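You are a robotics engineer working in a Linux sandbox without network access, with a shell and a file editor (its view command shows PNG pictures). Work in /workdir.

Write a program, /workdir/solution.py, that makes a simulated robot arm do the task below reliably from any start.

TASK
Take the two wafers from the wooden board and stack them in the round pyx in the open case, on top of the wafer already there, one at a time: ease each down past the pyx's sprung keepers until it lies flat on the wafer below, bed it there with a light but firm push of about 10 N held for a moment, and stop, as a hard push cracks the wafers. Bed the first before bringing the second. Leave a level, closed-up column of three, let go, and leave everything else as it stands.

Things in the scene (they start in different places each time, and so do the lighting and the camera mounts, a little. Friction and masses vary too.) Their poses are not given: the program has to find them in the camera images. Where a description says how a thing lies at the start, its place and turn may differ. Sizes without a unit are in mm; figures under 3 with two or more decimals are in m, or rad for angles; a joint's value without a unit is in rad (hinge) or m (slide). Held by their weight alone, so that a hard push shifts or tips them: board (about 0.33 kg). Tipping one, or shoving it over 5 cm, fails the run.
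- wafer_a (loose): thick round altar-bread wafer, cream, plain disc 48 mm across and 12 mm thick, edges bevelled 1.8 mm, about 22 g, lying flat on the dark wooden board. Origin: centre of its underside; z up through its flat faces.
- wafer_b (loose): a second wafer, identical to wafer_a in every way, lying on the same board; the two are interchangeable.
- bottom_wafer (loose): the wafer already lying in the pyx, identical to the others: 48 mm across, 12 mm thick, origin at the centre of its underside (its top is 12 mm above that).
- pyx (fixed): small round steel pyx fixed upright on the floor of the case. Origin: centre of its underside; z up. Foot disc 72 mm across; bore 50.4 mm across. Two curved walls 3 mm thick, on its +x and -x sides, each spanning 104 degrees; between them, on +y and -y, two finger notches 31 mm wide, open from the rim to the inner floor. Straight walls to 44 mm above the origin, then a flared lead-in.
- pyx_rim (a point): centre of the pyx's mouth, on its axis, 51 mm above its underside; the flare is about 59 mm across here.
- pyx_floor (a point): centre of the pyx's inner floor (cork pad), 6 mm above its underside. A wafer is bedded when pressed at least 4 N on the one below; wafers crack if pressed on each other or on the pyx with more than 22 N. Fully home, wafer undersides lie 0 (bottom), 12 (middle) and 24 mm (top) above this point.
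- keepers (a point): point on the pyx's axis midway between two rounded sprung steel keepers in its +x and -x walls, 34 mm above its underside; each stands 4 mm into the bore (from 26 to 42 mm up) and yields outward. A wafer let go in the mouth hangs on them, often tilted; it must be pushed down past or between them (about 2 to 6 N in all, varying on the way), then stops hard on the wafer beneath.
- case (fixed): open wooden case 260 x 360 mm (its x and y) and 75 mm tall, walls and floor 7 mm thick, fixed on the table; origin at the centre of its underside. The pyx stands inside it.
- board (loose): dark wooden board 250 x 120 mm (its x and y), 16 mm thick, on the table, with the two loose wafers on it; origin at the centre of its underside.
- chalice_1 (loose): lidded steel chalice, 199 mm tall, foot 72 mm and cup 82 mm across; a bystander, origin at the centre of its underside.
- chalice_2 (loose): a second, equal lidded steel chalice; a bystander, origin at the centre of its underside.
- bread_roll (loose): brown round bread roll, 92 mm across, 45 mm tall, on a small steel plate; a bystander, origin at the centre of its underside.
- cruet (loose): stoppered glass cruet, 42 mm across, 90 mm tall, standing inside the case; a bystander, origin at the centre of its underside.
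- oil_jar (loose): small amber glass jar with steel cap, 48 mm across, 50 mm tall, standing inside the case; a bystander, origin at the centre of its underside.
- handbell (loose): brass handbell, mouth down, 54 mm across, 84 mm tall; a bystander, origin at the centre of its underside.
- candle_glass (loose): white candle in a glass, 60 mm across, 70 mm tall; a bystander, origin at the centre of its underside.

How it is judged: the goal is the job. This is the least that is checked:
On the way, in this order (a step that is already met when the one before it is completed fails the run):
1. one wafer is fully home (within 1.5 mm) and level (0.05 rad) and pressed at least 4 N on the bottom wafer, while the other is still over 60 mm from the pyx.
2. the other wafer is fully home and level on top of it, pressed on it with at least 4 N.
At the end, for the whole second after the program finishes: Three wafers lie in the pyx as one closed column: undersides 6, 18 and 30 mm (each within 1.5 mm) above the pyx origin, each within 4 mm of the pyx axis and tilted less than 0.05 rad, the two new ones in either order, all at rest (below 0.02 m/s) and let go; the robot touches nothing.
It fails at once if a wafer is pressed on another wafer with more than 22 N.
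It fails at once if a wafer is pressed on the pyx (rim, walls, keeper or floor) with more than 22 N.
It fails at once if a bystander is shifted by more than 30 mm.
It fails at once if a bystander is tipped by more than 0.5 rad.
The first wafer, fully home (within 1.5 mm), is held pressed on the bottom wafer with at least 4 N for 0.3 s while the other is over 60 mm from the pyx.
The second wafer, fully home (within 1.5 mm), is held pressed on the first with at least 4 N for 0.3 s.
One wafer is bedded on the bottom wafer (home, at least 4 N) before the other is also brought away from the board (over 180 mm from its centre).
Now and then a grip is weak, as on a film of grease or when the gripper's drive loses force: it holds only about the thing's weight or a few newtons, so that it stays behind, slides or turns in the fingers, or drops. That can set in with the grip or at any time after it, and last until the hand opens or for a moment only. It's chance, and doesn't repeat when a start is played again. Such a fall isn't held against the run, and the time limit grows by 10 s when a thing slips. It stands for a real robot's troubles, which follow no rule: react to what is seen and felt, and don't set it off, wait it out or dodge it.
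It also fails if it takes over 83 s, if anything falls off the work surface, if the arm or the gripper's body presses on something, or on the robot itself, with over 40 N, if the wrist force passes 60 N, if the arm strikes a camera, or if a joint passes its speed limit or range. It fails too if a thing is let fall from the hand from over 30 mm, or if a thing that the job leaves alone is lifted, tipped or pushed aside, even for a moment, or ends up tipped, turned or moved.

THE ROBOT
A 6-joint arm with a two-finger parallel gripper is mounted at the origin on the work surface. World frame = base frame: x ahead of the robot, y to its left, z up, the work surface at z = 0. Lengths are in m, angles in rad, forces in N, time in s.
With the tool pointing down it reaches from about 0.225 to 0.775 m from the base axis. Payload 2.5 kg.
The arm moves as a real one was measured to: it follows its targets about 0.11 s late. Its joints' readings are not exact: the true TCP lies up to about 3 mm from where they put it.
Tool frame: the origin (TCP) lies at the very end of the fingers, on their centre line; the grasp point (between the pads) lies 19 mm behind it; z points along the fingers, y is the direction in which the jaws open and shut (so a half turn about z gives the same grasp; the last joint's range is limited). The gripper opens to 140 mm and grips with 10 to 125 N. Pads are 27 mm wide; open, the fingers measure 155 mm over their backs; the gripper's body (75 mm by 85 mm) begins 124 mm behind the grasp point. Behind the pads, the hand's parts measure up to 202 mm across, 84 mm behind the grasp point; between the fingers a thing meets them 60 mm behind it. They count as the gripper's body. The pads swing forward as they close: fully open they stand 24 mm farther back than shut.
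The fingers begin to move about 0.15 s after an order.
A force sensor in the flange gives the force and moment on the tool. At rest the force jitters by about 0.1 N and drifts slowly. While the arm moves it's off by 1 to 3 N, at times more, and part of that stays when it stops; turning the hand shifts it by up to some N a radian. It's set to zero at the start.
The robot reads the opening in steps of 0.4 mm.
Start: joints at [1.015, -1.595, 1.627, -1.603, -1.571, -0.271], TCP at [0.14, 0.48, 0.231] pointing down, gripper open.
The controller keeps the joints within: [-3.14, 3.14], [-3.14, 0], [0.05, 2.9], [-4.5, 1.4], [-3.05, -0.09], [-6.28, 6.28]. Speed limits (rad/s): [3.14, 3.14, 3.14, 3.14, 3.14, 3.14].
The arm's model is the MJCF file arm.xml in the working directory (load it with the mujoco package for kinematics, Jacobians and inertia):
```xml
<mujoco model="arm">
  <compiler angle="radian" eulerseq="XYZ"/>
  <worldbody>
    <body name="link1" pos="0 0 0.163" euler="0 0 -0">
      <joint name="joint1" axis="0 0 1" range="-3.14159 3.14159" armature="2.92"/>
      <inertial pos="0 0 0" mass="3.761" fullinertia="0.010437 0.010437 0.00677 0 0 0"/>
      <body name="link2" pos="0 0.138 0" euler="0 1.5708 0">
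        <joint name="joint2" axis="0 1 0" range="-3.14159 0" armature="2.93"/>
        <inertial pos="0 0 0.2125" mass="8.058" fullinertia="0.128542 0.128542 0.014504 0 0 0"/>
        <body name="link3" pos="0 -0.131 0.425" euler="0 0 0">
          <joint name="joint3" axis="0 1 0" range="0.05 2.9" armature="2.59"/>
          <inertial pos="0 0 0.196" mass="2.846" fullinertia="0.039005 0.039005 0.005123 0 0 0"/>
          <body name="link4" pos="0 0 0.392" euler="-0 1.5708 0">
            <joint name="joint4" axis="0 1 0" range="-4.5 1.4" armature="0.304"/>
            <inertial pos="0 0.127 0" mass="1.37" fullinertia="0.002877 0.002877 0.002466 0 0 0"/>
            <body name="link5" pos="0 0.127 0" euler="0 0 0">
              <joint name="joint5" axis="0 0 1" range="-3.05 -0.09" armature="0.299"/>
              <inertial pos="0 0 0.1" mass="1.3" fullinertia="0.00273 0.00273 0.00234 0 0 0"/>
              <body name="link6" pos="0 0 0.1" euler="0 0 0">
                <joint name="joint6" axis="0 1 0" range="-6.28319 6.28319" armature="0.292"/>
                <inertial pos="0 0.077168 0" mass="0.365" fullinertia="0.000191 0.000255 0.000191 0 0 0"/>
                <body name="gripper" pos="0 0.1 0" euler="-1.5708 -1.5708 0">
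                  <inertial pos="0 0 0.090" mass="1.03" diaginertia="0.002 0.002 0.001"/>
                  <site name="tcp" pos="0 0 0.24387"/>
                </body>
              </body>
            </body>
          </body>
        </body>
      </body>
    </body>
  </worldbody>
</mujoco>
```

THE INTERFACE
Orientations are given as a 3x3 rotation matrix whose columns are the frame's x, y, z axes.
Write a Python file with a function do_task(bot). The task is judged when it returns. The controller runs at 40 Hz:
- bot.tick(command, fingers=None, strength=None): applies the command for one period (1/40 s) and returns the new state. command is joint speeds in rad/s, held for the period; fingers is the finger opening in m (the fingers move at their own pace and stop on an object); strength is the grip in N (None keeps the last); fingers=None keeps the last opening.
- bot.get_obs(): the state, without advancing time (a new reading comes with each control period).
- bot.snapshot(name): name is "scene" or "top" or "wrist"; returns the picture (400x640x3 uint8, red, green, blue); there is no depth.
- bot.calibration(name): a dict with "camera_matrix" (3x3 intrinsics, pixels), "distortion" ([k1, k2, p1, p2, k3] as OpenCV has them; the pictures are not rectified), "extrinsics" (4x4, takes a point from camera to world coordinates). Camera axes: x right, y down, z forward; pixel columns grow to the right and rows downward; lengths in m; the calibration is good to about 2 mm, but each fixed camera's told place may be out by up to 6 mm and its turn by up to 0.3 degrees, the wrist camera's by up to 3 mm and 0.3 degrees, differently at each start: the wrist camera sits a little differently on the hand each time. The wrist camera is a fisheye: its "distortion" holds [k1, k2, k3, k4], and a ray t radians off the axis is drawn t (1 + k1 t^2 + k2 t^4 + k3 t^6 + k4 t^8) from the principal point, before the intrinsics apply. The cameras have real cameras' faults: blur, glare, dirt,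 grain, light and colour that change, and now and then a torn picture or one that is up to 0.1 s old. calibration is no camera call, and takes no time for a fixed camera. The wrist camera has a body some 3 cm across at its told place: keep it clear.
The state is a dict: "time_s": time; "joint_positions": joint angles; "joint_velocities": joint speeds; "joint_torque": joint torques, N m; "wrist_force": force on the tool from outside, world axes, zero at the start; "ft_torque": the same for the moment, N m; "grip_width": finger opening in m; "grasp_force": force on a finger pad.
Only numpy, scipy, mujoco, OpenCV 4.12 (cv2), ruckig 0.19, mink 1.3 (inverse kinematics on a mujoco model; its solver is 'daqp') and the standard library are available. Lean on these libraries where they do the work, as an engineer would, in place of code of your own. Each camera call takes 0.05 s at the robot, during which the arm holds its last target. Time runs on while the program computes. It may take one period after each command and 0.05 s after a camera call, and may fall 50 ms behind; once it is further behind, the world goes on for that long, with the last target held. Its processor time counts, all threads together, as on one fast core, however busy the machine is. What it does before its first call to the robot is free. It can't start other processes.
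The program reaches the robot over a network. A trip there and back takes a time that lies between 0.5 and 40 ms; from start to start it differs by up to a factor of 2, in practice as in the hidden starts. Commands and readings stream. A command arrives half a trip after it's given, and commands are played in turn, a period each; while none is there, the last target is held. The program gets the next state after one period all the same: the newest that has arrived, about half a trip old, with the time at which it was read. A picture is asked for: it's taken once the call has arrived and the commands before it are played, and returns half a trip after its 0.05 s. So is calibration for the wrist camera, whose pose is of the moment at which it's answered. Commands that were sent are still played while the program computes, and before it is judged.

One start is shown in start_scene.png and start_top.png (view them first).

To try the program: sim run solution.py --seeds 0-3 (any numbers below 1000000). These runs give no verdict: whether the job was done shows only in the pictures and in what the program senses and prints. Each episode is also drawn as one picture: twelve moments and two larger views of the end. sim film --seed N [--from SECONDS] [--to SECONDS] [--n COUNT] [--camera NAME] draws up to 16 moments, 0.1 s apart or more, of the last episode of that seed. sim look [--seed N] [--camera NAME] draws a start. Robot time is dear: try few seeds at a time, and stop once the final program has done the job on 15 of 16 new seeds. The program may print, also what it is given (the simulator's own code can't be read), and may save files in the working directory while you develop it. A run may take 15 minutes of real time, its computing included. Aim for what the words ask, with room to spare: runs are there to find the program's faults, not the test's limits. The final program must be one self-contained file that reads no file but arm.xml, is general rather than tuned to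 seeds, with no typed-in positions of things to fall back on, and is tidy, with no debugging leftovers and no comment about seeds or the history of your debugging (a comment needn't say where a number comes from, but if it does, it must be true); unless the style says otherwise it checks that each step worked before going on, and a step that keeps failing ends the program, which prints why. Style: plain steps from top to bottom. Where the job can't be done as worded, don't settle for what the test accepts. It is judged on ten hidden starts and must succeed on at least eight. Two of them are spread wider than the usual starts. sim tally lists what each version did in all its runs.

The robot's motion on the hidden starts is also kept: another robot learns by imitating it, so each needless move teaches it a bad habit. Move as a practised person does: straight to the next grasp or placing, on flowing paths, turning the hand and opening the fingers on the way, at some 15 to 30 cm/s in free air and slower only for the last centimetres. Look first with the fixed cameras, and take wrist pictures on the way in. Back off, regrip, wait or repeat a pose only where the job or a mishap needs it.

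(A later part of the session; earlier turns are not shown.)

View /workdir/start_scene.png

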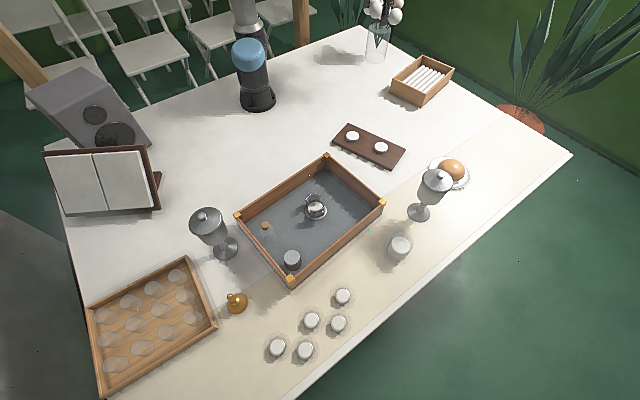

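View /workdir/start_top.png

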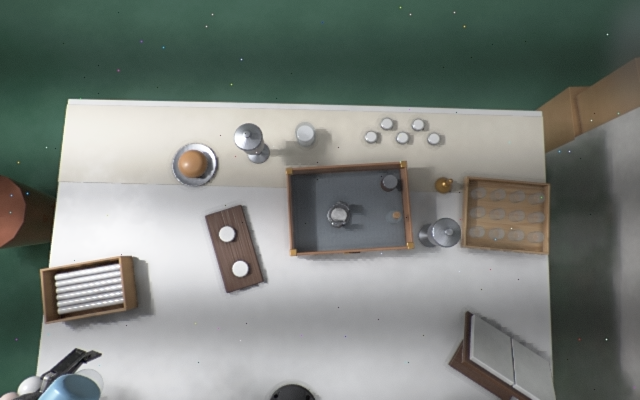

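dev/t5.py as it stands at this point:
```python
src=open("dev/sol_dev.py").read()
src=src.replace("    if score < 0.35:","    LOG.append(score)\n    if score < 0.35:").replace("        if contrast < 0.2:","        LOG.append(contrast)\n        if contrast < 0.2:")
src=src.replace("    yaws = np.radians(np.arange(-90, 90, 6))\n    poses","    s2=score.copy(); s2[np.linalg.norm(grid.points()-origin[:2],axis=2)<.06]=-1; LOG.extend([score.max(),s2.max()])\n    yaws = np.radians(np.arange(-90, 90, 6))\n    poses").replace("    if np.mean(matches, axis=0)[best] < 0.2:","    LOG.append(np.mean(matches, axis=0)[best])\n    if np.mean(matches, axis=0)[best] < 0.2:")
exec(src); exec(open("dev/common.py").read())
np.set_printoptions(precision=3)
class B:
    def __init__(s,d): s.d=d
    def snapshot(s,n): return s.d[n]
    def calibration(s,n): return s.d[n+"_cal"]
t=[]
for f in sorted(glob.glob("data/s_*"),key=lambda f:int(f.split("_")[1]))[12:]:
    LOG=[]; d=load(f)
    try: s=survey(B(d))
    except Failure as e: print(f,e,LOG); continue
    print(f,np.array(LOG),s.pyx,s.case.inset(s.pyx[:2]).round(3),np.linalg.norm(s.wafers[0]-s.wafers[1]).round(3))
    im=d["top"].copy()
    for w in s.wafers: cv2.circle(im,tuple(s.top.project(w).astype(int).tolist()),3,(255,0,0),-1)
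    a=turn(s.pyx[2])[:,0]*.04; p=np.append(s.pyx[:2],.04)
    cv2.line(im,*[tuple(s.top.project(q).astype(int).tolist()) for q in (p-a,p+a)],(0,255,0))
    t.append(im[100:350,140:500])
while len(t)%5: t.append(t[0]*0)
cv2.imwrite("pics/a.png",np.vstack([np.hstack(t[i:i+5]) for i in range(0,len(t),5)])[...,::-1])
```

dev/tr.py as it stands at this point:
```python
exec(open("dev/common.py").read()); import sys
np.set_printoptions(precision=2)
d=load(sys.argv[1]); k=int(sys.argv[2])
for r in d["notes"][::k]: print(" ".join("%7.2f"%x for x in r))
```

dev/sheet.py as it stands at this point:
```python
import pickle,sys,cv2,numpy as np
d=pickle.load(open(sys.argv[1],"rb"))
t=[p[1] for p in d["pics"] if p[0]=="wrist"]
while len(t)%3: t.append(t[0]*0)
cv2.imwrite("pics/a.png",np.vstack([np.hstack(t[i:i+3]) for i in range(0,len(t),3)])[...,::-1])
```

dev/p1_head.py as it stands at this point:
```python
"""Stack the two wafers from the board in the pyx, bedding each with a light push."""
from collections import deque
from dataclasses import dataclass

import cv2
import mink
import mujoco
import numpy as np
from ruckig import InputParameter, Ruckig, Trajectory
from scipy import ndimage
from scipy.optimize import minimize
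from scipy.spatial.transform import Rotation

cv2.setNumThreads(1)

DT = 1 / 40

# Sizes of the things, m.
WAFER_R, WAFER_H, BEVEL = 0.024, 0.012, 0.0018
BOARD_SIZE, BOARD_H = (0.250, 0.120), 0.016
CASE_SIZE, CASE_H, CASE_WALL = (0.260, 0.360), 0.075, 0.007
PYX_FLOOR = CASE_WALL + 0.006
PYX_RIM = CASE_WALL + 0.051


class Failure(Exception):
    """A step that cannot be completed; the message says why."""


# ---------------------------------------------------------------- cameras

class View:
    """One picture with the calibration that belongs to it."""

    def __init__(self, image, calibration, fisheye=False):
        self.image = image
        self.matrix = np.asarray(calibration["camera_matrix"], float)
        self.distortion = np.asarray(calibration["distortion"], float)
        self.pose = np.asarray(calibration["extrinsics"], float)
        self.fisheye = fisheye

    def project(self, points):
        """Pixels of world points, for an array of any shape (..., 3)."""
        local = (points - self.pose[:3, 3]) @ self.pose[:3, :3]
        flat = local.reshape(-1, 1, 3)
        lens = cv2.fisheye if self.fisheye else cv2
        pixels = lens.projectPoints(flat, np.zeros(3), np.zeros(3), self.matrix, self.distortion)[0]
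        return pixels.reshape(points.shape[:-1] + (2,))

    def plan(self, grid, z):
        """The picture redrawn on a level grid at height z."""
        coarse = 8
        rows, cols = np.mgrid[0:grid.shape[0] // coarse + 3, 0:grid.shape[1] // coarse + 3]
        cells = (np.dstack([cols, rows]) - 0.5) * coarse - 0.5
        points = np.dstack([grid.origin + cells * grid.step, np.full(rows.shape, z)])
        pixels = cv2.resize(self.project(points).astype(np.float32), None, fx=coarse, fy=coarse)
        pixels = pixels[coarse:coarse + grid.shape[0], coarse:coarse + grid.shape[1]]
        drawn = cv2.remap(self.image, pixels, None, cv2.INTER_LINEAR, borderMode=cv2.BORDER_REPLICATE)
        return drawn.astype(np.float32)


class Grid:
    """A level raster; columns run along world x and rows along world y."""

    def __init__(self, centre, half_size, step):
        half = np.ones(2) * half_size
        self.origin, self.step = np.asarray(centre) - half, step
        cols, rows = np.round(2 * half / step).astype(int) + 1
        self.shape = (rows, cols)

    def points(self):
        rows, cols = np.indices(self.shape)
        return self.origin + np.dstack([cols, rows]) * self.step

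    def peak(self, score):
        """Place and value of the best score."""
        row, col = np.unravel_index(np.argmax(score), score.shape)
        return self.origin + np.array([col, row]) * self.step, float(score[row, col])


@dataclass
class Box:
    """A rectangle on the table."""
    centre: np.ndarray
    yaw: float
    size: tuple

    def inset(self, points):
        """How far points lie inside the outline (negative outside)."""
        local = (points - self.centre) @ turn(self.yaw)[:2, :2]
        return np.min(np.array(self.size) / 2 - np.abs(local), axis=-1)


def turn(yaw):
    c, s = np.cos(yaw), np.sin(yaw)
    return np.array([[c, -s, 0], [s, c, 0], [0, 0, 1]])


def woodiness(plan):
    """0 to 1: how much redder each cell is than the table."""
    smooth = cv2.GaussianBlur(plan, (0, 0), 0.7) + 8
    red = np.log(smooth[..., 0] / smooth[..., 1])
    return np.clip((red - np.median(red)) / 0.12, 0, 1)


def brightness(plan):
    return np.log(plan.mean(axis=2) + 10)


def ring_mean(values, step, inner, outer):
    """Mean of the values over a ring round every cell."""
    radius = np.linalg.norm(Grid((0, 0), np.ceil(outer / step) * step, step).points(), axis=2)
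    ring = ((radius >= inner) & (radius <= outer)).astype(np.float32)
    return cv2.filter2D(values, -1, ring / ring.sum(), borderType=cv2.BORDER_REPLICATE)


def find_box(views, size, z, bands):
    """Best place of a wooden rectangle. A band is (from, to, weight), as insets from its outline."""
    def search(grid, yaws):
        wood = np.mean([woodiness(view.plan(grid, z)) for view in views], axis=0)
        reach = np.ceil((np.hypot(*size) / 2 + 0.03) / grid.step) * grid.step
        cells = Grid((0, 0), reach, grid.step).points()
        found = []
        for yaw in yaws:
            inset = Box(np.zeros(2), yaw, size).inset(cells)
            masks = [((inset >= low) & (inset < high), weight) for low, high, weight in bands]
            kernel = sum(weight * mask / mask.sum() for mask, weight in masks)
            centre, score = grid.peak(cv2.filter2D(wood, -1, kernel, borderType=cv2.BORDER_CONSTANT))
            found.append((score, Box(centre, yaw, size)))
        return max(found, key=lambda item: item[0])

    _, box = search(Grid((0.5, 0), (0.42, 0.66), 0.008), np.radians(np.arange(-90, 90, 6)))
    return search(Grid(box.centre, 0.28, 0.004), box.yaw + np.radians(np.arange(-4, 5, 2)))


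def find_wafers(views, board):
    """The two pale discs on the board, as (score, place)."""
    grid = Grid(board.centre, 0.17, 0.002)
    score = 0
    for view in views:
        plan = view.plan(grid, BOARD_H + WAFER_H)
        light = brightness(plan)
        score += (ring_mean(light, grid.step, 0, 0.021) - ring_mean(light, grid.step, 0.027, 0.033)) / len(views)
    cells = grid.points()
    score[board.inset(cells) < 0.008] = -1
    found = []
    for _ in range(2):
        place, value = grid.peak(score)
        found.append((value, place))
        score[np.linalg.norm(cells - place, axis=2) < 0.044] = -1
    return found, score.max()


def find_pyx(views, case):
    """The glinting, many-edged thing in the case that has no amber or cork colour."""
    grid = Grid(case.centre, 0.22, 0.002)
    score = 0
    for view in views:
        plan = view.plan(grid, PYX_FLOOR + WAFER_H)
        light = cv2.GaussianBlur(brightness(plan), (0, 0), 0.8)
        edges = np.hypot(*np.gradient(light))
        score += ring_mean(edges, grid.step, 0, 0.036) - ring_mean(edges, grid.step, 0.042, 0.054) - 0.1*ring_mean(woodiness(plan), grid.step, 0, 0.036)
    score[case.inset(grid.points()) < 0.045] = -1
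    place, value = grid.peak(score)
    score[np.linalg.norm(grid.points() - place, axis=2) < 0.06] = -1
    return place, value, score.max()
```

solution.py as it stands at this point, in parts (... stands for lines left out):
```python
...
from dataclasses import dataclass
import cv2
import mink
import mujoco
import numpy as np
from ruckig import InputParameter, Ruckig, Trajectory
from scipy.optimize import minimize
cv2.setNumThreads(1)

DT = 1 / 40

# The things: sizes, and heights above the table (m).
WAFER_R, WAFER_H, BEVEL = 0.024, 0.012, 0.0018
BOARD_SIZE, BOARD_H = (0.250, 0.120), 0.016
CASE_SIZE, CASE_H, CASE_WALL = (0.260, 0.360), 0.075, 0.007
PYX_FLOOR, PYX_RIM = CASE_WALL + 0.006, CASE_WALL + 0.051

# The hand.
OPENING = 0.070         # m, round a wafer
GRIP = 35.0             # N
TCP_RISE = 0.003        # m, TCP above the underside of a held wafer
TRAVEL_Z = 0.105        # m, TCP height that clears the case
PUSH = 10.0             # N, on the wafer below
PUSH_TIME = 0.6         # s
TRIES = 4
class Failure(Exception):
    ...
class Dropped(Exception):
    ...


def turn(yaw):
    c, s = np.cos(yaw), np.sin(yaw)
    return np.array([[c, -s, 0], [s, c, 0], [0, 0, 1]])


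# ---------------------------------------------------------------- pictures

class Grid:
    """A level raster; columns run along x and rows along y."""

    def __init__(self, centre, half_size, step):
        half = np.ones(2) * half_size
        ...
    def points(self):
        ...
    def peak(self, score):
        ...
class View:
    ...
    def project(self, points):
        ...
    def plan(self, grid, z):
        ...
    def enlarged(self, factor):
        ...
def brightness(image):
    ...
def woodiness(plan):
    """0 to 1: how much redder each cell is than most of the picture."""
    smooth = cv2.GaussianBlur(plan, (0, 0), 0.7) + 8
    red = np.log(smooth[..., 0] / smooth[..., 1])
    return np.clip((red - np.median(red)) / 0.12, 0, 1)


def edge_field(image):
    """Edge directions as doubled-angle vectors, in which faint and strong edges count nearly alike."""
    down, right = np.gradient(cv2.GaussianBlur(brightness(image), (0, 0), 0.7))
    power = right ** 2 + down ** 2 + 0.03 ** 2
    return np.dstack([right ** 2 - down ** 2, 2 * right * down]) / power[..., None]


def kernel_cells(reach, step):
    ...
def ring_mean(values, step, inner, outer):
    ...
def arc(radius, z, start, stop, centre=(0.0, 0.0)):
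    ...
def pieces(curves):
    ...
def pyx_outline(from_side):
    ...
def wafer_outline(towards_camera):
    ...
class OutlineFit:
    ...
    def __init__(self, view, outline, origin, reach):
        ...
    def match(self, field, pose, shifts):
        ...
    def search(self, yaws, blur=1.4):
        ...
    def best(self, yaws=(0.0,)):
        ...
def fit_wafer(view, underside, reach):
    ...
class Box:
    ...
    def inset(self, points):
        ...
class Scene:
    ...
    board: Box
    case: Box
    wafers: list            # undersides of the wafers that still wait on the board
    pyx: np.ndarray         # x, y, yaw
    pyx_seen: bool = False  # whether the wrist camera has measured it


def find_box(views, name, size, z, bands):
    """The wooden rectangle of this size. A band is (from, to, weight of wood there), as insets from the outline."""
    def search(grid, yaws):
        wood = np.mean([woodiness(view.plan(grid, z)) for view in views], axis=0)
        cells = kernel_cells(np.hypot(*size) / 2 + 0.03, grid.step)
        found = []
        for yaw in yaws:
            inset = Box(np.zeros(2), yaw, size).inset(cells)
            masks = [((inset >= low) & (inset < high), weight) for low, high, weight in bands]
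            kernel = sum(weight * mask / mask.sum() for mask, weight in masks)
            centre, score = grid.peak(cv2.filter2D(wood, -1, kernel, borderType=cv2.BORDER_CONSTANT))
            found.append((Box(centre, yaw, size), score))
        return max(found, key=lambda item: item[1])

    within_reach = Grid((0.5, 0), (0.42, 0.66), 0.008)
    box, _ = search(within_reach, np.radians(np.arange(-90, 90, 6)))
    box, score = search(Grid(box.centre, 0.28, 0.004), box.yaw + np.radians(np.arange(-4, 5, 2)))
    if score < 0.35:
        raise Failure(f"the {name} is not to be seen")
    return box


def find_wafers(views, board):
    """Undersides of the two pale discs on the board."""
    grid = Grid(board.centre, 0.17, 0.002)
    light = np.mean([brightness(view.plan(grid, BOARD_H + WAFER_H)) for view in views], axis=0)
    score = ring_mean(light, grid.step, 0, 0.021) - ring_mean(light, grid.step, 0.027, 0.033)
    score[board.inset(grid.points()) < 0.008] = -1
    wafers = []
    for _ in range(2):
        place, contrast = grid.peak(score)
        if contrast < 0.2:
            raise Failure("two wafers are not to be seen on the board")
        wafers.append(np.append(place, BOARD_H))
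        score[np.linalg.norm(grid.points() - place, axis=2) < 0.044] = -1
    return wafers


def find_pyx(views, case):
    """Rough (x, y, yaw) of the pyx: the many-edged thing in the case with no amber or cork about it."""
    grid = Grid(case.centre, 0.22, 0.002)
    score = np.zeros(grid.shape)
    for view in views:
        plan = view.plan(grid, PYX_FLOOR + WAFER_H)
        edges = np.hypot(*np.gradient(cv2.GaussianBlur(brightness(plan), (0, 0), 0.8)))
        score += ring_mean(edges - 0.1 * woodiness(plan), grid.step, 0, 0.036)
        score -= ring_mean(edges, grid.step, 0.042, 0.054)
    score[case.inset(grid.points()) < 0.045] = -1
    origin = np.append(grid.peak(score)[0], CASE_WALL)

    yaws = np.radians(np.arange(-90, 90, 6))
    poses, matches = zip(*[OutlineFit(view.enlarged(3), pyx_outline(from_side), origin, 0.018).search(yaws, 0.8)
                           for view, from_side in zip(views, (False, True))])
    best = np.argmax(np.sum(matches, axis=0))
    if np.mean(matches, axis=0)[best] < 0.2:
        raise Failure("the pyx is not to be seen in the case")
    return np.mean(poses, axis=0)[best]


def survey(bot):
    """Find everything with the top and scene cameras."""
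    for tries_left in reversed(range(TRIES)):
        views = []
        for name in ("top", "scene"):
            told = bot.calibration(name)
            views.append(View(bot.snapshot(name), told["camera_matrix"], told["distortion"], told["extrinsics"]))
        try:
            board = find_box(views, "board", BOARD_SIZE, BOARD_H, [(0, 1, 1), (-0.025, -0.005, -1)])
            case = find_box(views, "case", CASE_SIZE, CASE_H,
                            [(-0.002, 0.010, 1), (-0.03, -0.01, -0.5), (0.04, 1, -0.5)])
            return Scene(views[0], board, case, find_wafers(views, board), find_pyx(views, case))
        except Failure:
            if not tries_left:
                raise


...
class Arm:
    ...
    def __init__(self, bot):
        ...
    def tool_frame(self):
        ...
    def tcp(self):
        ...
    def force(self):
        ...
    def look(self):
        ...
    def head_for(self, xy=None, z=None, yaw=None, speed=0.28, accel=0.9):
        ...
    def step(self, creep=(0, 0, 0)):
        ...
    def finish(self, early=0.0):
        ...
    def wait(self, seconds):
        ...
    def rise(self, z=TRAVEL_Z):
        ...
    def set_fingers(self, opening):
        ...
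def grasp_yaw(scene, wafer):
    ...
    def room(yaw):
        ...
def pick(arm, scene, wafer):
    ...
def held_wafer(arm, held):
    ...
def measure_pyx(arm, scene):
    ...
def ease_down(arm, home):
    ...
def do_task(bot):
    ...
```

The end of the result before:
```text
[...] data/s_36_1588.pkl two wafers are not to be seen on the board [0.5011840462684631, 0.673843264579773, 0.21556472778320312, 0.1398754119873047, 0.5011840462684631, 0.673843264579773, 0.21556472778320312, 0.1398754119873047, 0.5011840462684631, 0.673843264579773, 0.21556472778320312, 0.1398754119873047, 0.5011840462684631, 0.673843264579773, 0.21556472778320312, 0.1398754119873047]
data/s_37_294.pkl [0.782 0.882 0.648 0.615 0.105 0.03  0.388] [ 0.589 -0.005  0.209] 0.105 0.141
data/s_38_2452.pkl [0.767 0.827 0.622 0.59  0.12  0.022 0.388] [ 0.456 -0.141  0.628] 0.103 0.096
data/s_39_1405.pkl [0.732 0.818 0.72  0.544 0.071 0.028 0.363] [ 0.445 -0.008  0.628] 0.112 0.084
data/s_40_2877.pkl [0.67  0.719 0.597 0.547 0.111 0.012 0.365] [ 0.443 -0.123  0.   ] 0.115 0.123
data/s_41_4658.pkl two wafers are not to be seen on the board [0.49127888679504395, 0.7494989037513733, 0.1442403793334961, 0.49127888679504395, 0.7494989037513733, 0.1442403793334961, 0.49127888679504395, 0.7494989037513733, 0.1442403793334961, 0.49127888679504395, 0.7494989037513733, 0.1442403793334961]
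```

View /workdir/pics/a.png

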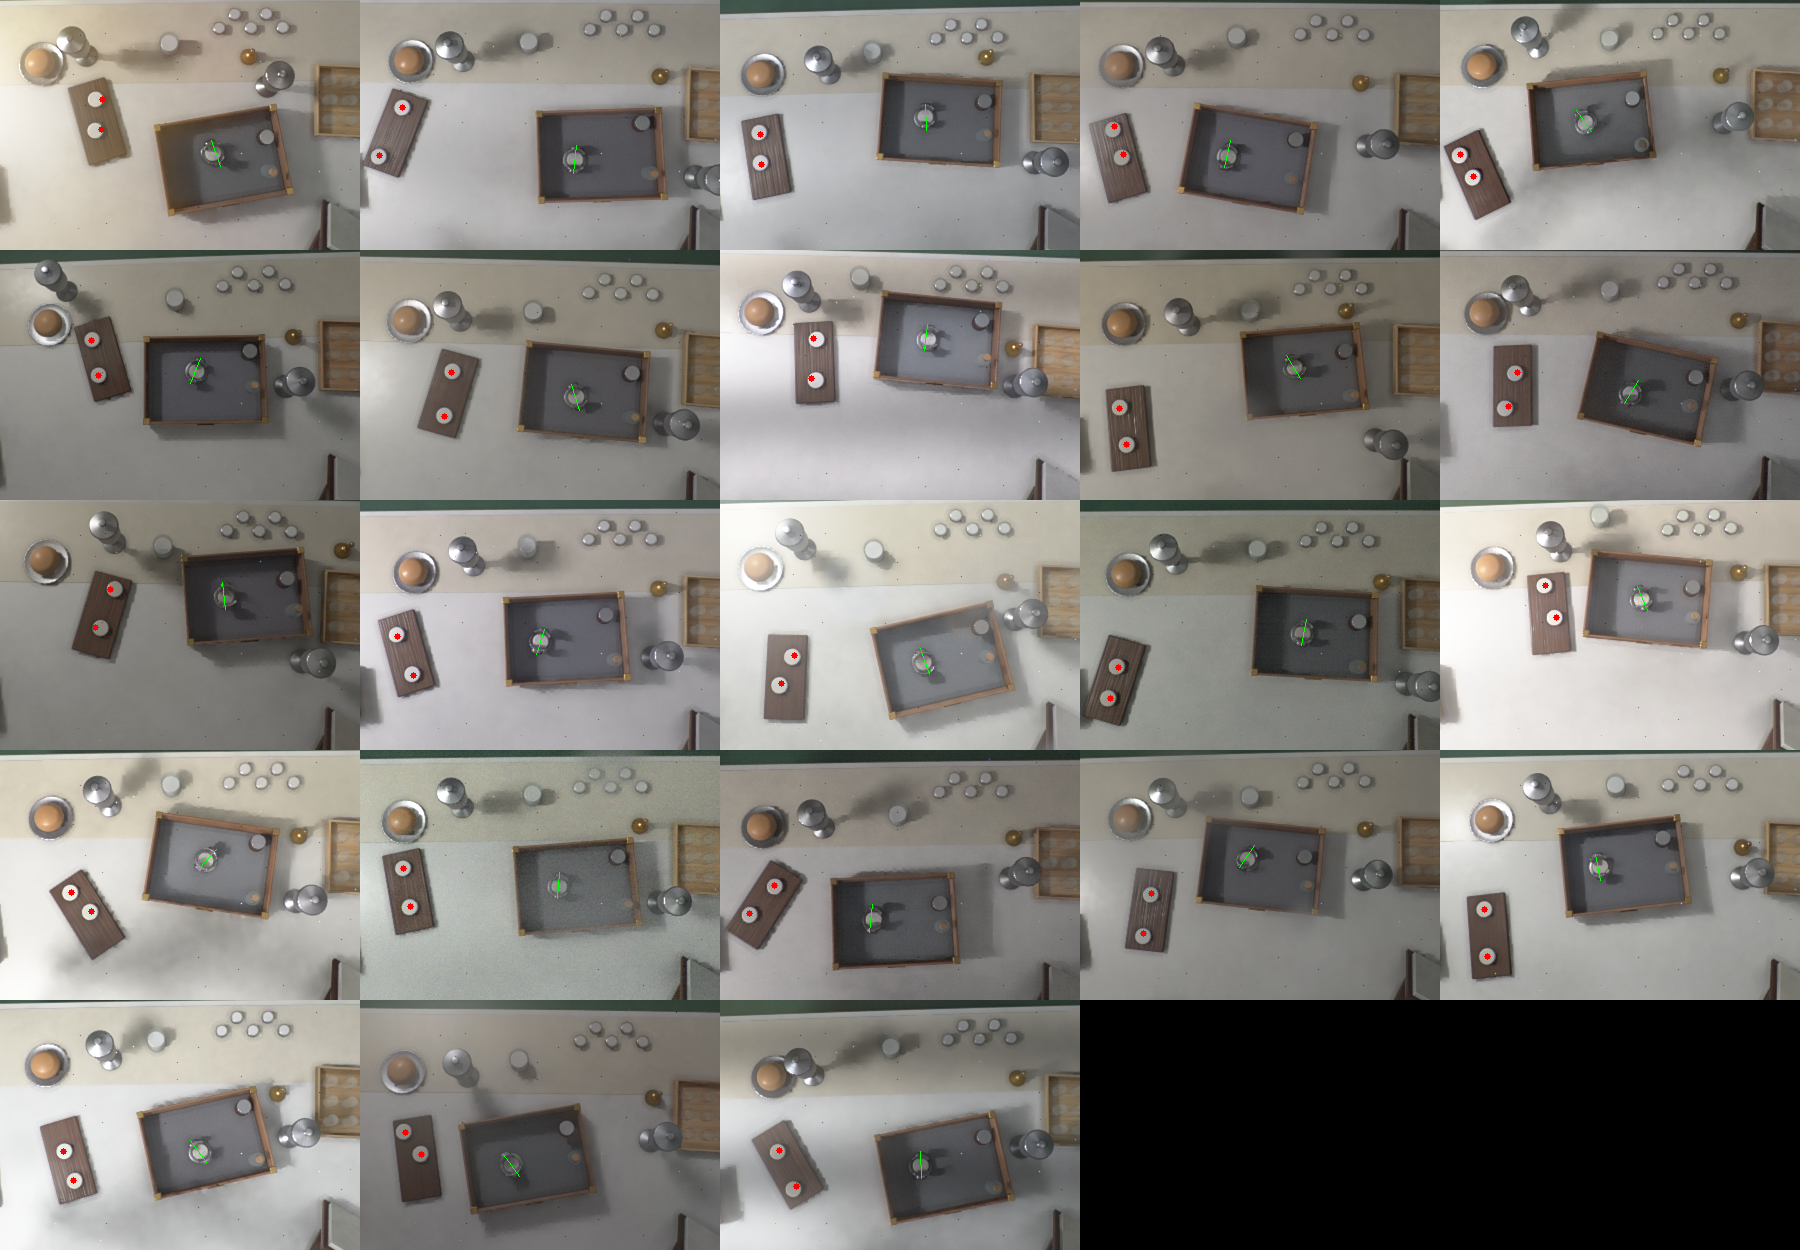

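```bash
cd /workdir; cat > dev/t6.py <<'E'
exec(open("dev/sol_dev.py").read()); exec(open("dev/common.py").read())
t=[]
for k in (14,19,22,35,12):
    d=load(glob.glob(f"data/s_{k}_*")[0]); V=[View(d[n],d[n+"_cal"]["camera_matrix"],d[n+"_cal"]["distortion"],d[n+"_cal"]["extrinsics"]) for n in("top","scene")]
    b=find_box(V,"b",BOARD_SIZE, BOARD_H, [(0, 1, 1), (-0.025, -0.005, -1)]); print(b)
    g=Grid((0.5, 0), (0.42, 0.66), 0.003); P=[v.plan(g,0.016) for v in V]
    t.append(np.hstack([p.transpose(1,0,2)[::-1,::-1] for p in P+[np.dstack([woodiness(p)*255]*3) for p in P]]))
cv2.imwrite("pics/a.png",np.vstack(t)[...,::-1].astype("u1"))
E
python dev/t6.py
```

View /workdir/pics/a.png

```text
Box(centre=array([ 0.6  , -0.724]), yaw=np.float64(-0.06981317007977318), size=(0.25, 0.12))
Box(centre=array([ 0.596, -0.72 ]), yaw=np.float64(0.0), size=(0.25, 0.12))
Box(centre=array([ 0.608, -0.564]), yaw=np.float64(-0.03490658503988659), size=(0.25, 0.12))
Box(centre=array([ 0.6  , -0.712]), yaw=np.float64(-0.06981317007977318), size=(0.25, 0.12))
Box(centre=array([0.556, 0.152]), yaw=np.float64(0.2792526803190927), size=(0.25, 0.12))
```

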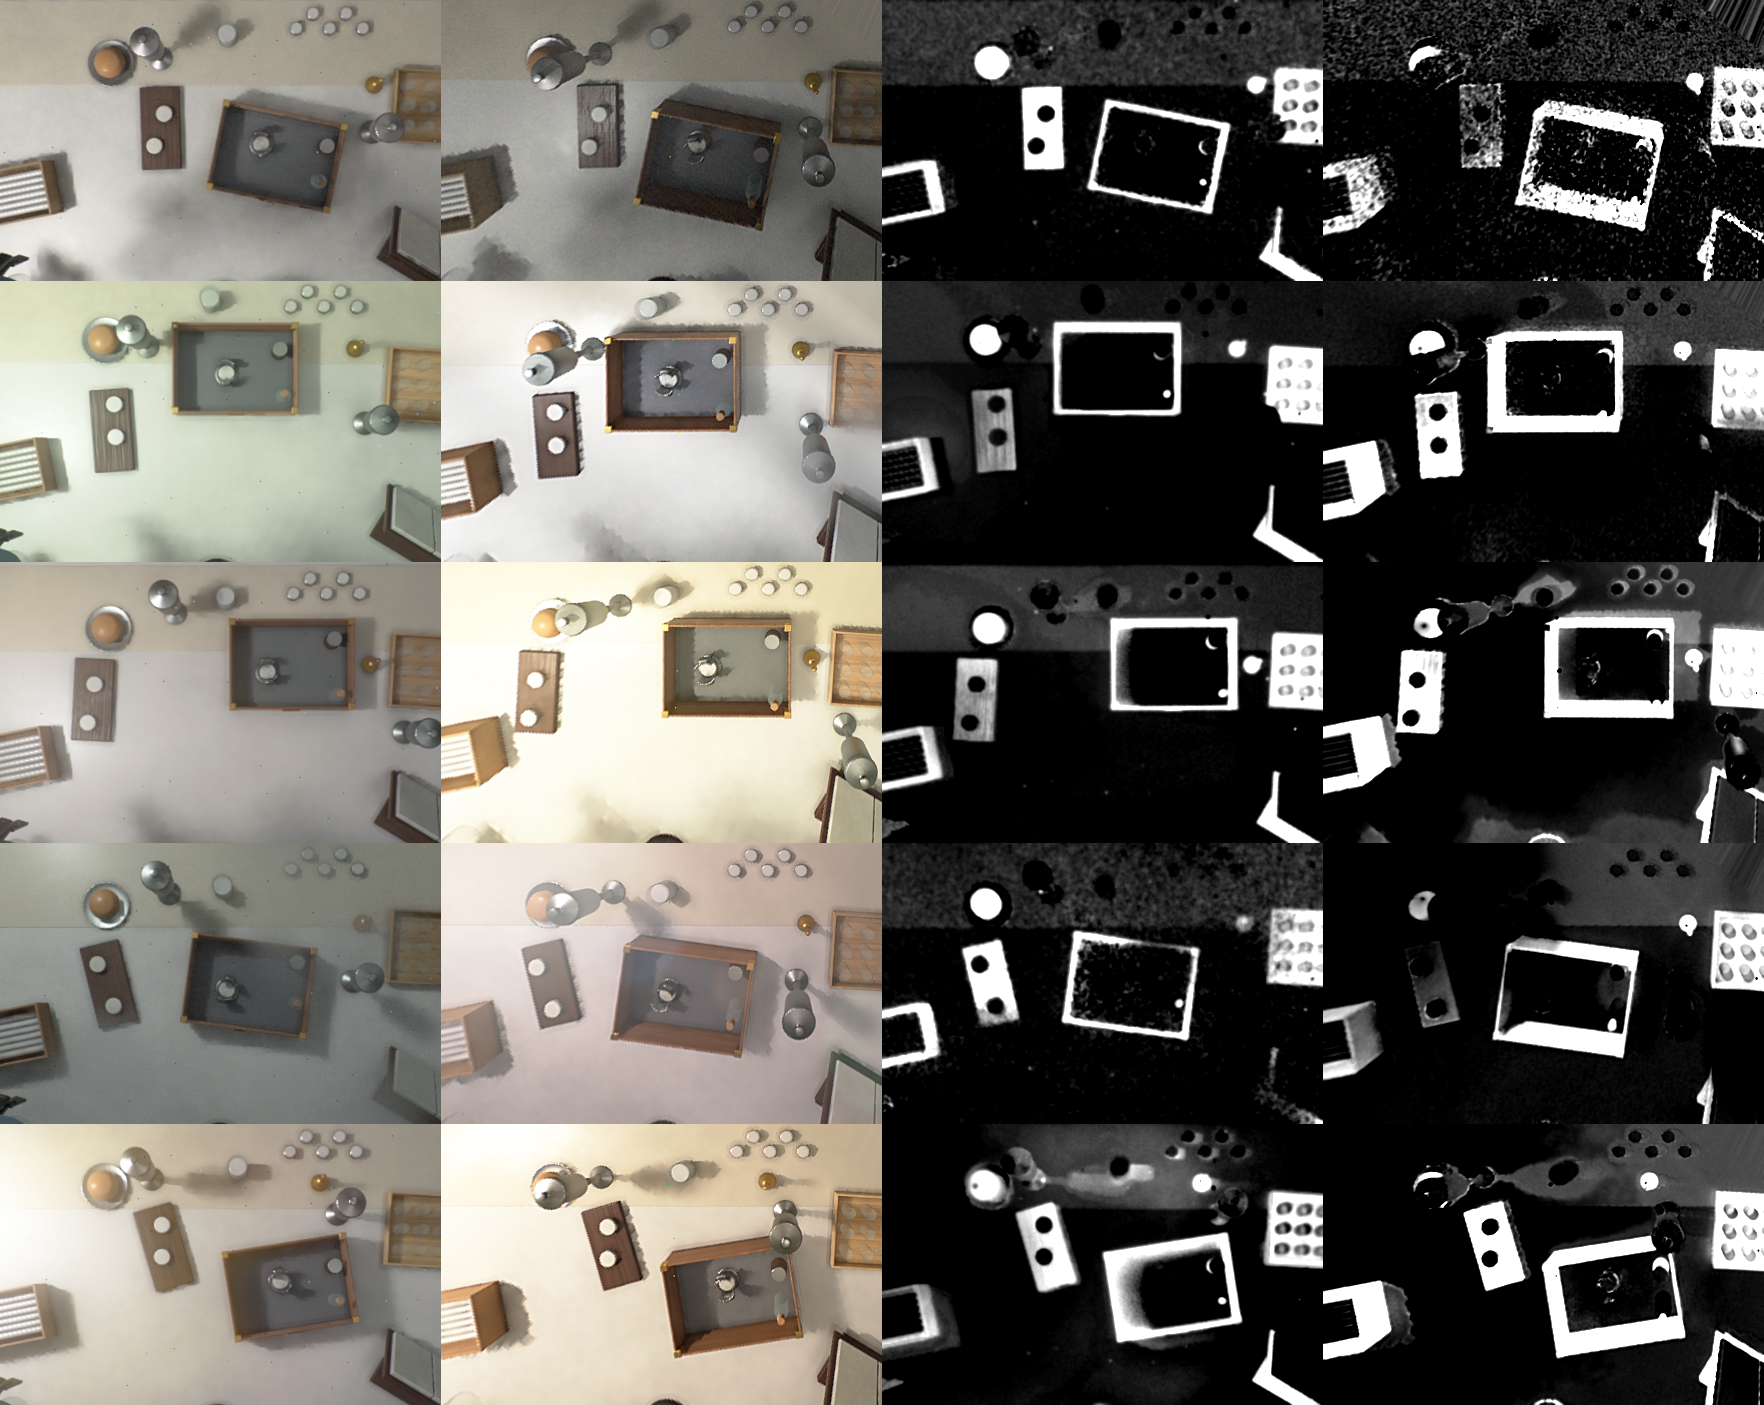

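```bash
cd /workdir; python - <<'E'
s=open("dev/sol_dev.py").read()
def rep(a,b):
    global s
    assert s.count(a)==1,a
    s=s.replace(a,b)
rep('''def edge_field(image):''','''def dark_woodiness(plan):
    """0 to 1: redder or darker than most of the picture. Glare takes a dark board's colour before its darkness."""
    light = brightness(plan)
    return np.clip(woodiness(plan) + np.clip((np.median(light) - light) / 0.6, 0, 0.7), 0, 1)


def edge_field(image):''')
rep('''def find_box(views, name, size, z, bands):
    """The wooden rectangle of this size. A band is (from, to, weight of wood there), as insets from the outline."""''','''def find_box(views, name, size, z, look, bands):
    """The rectangle of this size and look. A band is (from, to, weight of that look), as insets from the outline."""''')
rep("wood = np.mean([woodiness(view","wood = np.mean([look(view")
rep("centre, score = grid.peak(cv2.filter2D(wood, -1, kernel, borderType=cv2.BORDER_CONSTANT))","centre, score = grid.peak(cv2.filter2D(wood, -1, kernel, borderType=cv2.BORDER_REPLICATE) * reachable)")
rep("        found = []\n        for yaw in yaws:","        reachable, found = within_reach(grid.points()), []\n        for yaw in yaws:")
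rep('''    within_reach = Grid((0.5, 0), (0.42, 0.66), 0.008)
    box, _ = search(within_reach, np''','''    box, _ = search(Grid((0.48, 0), (0.48, 0.84), 0.008), np''')
rep("    possible &= np.abs(np.linalg.norm(cells, axis=2) - 0.5) < 0.275\n","")
rep("possible = np.linalg.norm(cells - scene.pyx[:2], axis=2) > 0.05","possible = within_reach(cells) & (np.linalg.norm(cells - scene.pyx[:2], axis=2) > 0.05)")
rep('''# ---------------------------------------------------------------- pictures''','''def within_reach(points):
    distance = np.linalg.norm(points, axis=-1)
    return (distance > REACH[0]) & (distance < REACH[1])


# ---------------------------------------------------------------- pictures''')
rep("# The hand.\n","# The robot and its way of working.\nREACH = (0.225, 0.775)  # m, from the base axis\n")
rep('''BOARD_H, [(0, 1, 1), (-0.025, -0.005, -1)])''','''BOARD_H, dark_woodiness, [(0, 1, 1), (-0.025, -0.005, -1)])''')
rep('''CASE_SIZE, CASE_H,
''','''CASE_SIZE, CASE_H, woodiness,
''')
a=s.index("    light = np.mean([brightness(view.plan(grid, BOARD_H"); b=s.index("    return wafers")
s=s[:a]+'''    cells = grid.points()
    lights = [brightness(view.plan(grid, BOARD_H + WAFER_H)) for view in views]
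    contrasts = [ring_mean(light, grid.step, 0, 0.021) - ring_mean(light, grid.step, 0.027, 0.033) for light in lights]
    free = board.inset(cells) > 0.008
    wafers = []
    for _ in range(2):
        place, contrast = grid.peak(np.mean(contrasts, axis=0) * free)
        if contrast < 0.2:
            raise Failure("two wafers are not to be seen on the board")
        # The cameras' calibrations disagree a little: average their own peaks.
        near = np.linalg.norm(cells - place, axis=2) < 0.025
        peaks = [grid.peak(own * near) for own in contrasts]
        place = np.mean([own for own, value in peaks if value > 0.5 * contrast], axis=0)
        wafers.append(np.append(place, BOARD_H))
        free &= np.linalg.norm(cells - place, axis=2) > 0.046
'''+s[b:]
rep("origin, 0.018).search","origin, 0.022).search")
rep("fit_wafer(view, wafer, 0.018)","fit_wafer(view, wafer, 0.022)")
rep('''def bring_over_pyx(arm, scene, point):
    """Bring a point given in the tool frame to just above the pyx's mouth, the fingers in line with the notches."""''','''def bring_over_pyx(arm, scene, point, height):
    """Bring a point given in the tool frame to a height above the pyx's rim, the fingers in line with the notches."""''')
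rep("PYX_RIM + 0.008 - offset[2]","PYX_RIM + height - offset[2]")
rep("bring_over_pyx(arm, scene, held)","bring_over_pyx(arm, scene, held, 0.008)")
rep("bring_over_pyx(arm, scene, np.zeros(3))","bring_over_pyx(arm, scene, np.zeros(3), 0.016)")
rep("held[2], 0.001\n","held[2], 0.0008\n")
rep('''    behind = here - 0.10 * turn(arm.goal[3])[:2, 0]
''','''    behind = here - 0.08 * turn(arm.goal[3])[:2, 0]
''')
rep('''        arm.head_for(xy, z)
''','''        if not within_reach(xy):
            continue
        arm.head_for(xy, z)
''')
rep("(behind, 0.22)","(behind, 0.18)")
rep("find_stray_wafer(view, scene), 0.42","find_stray_wafer(view, scene), 0.45")
open("dev/sol_dev.py","w").write(s)
t=open("dev/t5.py").read()
t=t.replace('[12:]','').replace("exec(src);",'''src=src.replace("        return max(found, key=lambda item: item[1])\\n\\n    box","        bb=max(found, key=lambda item: item[1])\\n        if grid.step>.005: LOG.append(max([0]+[q[1] for q in second(grid,wood,size,bands,yaws,bb[0])]))\\n        return bb\\n\\n    box")
def second(grid,wood,size,bands,yaws,b):
    cells = kernel_cells(np.hypot(*size) / 2 + 0.03, grid.step); P=grid.points(); ok=within_reach(P)&(np.linalg.norm(P-b.centre,axis=2)>.15)
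    for yaw in yaws:
        inset = Box(np.zeros(2), yaw, size).inset(cells)
        k=sum(w*m/m.sum() for m,w in [((inset >= l) & (inset < h), w) for l,h,w in bands])
        yield grid.peak(cv2.filter2D(wood,-1,k,borderType=cv2.BORDER_REPLICATE)*ok)
exec(src);''').replace("%5","%6").replace("i+5","i+6").replace("len(t),5","len(t),6").replace("im[100:350,140:500]","im[130:340,140:450]")
open("dev/t5.py","w").write(t)
E
python dev/t5.py
```

View /workdir/pics/a.png

```text
data/s_0_5963.pkl [0.473 0.742 0.366 0.793 0.817 0.78  0.116 0.011 0.361] [ 0.455 -0.06  -0.733] 0.122 0.108
data/s_1_9377.pkl [0.487 0.658 0.332 0.6   0.746 0.659 0.064 0.042 0.36 ] [ 0.442 -0.011  0.105] 0.113 0.081
data/s_2_8183.pkl [0.407 0.779 0.257 0.736 0.713 0.701 0.115 0.04  0.391] [ 0.575 -0.182 -0.314] 0.107 0.13
data/s_3_8755.pkl [0.439 0.72  0.32  0.844 0.692 0.584 0.106 0.023 0.35 ] [ 0.645 -0.145  0.   ] 0.108 0.141
data/s_4_5041.pkl [0.403 0.681 0.259 0.792 0.732 0.523 0.13  0.024 0.432] [ 0.575  0.021 -0.524] 0.126 0.096
data/s_5_4335.pkl [0.558 0.799 0.374 0.732 1.059 1.021 0.093 0.046 0.321] [ 0.468  0.001 -0.628] 0.101 0.134
data/s_6_7766.pkl [0.427 0.745 0.339 0.798 0.938 0.863 0.122 0.024 0.404] [ 0.511 -0.117  0.209] 0.111 0.122
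data/s_7_7862.pkl [0.484 0.726 0.338 0.759 0.726 0.693 0.082 0.02  0.277] [ 0.598 -0.052 -0.314] 0.102 0.117
data/s_8_7780.pkl [0.45  0.7   0.285 0.645 0.644 0.62  0.115 0.026 0.394] [ 0.564 -0.052  0.   ] 0.114 0.108
data/s_9_7012.pkl [0.557 0.724 0.347 0.833 0.935 0.898 0.098 0.033 0.356] [ 0.463 -0.189  0.524] 0.11 0.099
data/s_10_3725.pkl [0.425 0.687 0.273 0.705 0.834 0.785 0.115 0.013 0.38 ] [ 0.571 -0.061 -0.628] 0.106 0.095
data/s_11_3385.pkl [0.45  0.772 0.355 0.799 0.903 0.861 0.104 0.043 0.427] [ 0.518 -0.039  0.209] 0.127 0.084
data/s_12_2263.pkl [0.472 0.632 0.241 0.633 0.673 0.638 0.113 0.038 0.353] [ 0.449 -0.189  0.314] 0.112 0.095
data/s_13_2820.pkl [0.429 0.742 0.292 0.764 0.781 0.752 0.135 0.037 0.396] [ 0.437 -0.172 -0.105] 0.112 0.16
data/s_14_5353.pkl [0.455 0.645 0.28  0.721 0.629 0.616 0.085 0.01  0.389] [ 0.492 -0.117  0.209] 0.104 0.101
data/s_15_4735.pkl [0.461 0.752 0.341 0.815 0.699 0.682 0.143 0.012 0.408] [ 0.584 -0.176  0.   ] 0.124 0.094
data/s_16_1408.pkl [0.465 0.723 0.282 0.669 0.563 0.525 0.12  0.025 0.436] [ 0.458 -0.001 -0.209] 0.117 0.088
data/s_17_4890.pkl [0.467 0.747 0.329 0.699 0.839 0.735 0.104 0.071 0.368] [0.554 0.004 0.628] 0.126 0.079
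data/s_18_7445.pkl [0.573 0.642 0.349 0.844 1.022 0.99  0.148 0.041 0.411] [ 0.565 -0.129 -0.419] 0.105 0.115
data/s_19_7980.pkl [0.396 0.727 0.276 0.8   0.635 0.539 0.122 0.056 0.396] [ 0.637 -0.024  0.   ] 0.119 0.097
data/s_20_3885.pkl [0.471 0.811 0.315 0.805 0.88  0.841 0.127 0.06  0.387] [ 0.51  -0.185  0.314] 0.11 0.133
data/s_21_517.pkl [0.43  0.654 0.307 0.683 0.599 0.587 0.1   0.054 0.375] [ 0.66  -0.185 -0.105] 0.123 0.124
data/s_22_2979.pkl [0.448 0.628 0.221 0.534 0.355 0.336 0.101 0.047 0.416] [ 0.599 -0.143  0.209] 0.105 0.116
data/s_23_6616.pkl [0.441 0.724 0.359 0.782 0.898 0.799 0.114 0.022 0.412] [ 0.585 -0.2    0.524] 0.115 0.114
data/s_24_3976.pkl [0.423 0.684 0.25  0.723 0.673 0.618 0.11  0.022 0.375] [ 0.49  -0.118 -0.524] 0.102 0.11
data/s_25_2328.pkl [0.537 0.645 0.337 0.722 0.634 0.597 0.092 0.026 0.379] [ 0.624 -0.216  0.105] 0.128 0.125
data/s_26_7592.pkl [0.483 0.72  0.362 0.821 0.763 0.647 0.124 0.025 0.394] [ 0.513 -0.064 -0.314] 0.103 0.131
data/s_27_5265.pkl [0.366 0.633 0.216 0.576 0.516 0.449 0.098 0.021 0.375] [ 0.466 -0.014  0.   ] 0.099 0.093
data/s_28_1930.pkl [0.513 0.746 0.307 0.714 0.82  0.778 0.103 0.034 0.359] [ 0.43  -0.151  0.314] 0.127 0.09
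data/s_29_2893.pkl [0.417 0.605 0.373 0.738 0.837 0.787 0.092 0.034 0.387] [ 0.544 -0.201 -0.209] 0.128 0.096
data/s_30_3105.pkl [0.459 0.643 0.305 0.75  0.649 0.577 0.108 0.022 0.377] [ 0.615 -0.131  0.314] 0.129 0.104
data/s_31_322.pkl [0.467 0.653 0.348 0.741 0.633 0.615 0.097 0.029 0.381] [ 0.596 -0.144 -0.733] 0.117 0.084
data/s_32_80.pkl [0.481 0.781 0.31  0.719 0.999 0.933 0.112 0.048 0.32 ] [ 0.524 -0.153 -0.105] 0.126 0.12
data/s_33_529.pkl [0.411 0.662 0.323 0.767 0.643 0.602 0.124 0.025 0.359] [ 0.438 -0.011 -0.105] 0.115 0.111
data/s_34_1448.pkl [0.469 0.765 0.328 0.601 0.646 0.607 0.115 0.025 0.367] [ 0.591 -0.039 -0.628] 0.113 0.125
data/s_35_1874.pkl [0.495 0.732 0.335 0.75  0.686 0.674 0.106 0.011 0.362] [ 0.479 -0.021 -0.419] 0.108 0.131
data/s_36_1588.pkl [0.414 0.675 0.234 0.674 0.709 0.676 0.084 0.05  0.377] [0.595 0.008 0.209] 0.104 0.136
data/s_37_294.pkl [0.524 0.746 0.36  0.882 0.648 0.615 0.105 0.03  0.388] [ 0.589 -0.005  0.209] 0.105 0.141
data/s_38_2452.pkl [0.488 0.713 0.34  0.827 0.622 0.59  0.12  0.022 0.388] [ 0.456 -0.141  0.628] 0.103 0.095
data/s_39_1405.pkl [0.543 0.816 0.337 0.819 0.72  0.544 0.071 0.028 0.363] [ 0.445 -0.008  0.628] 0.112 0.085
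data/s_40_2877.pkl [0.437 0.675 0.236 0.719 0.597 0.547 0.111 0.012 0.365] [ 0.443 -0.123  0.   ] 0.115 0.123
data/s_41_4658.pkl [0.357 0.591 0.297 0.75  0.667 0.663 0.066 0.003 0.369] [ 0.575 -0.18   0.314] 0.103 0.099
```

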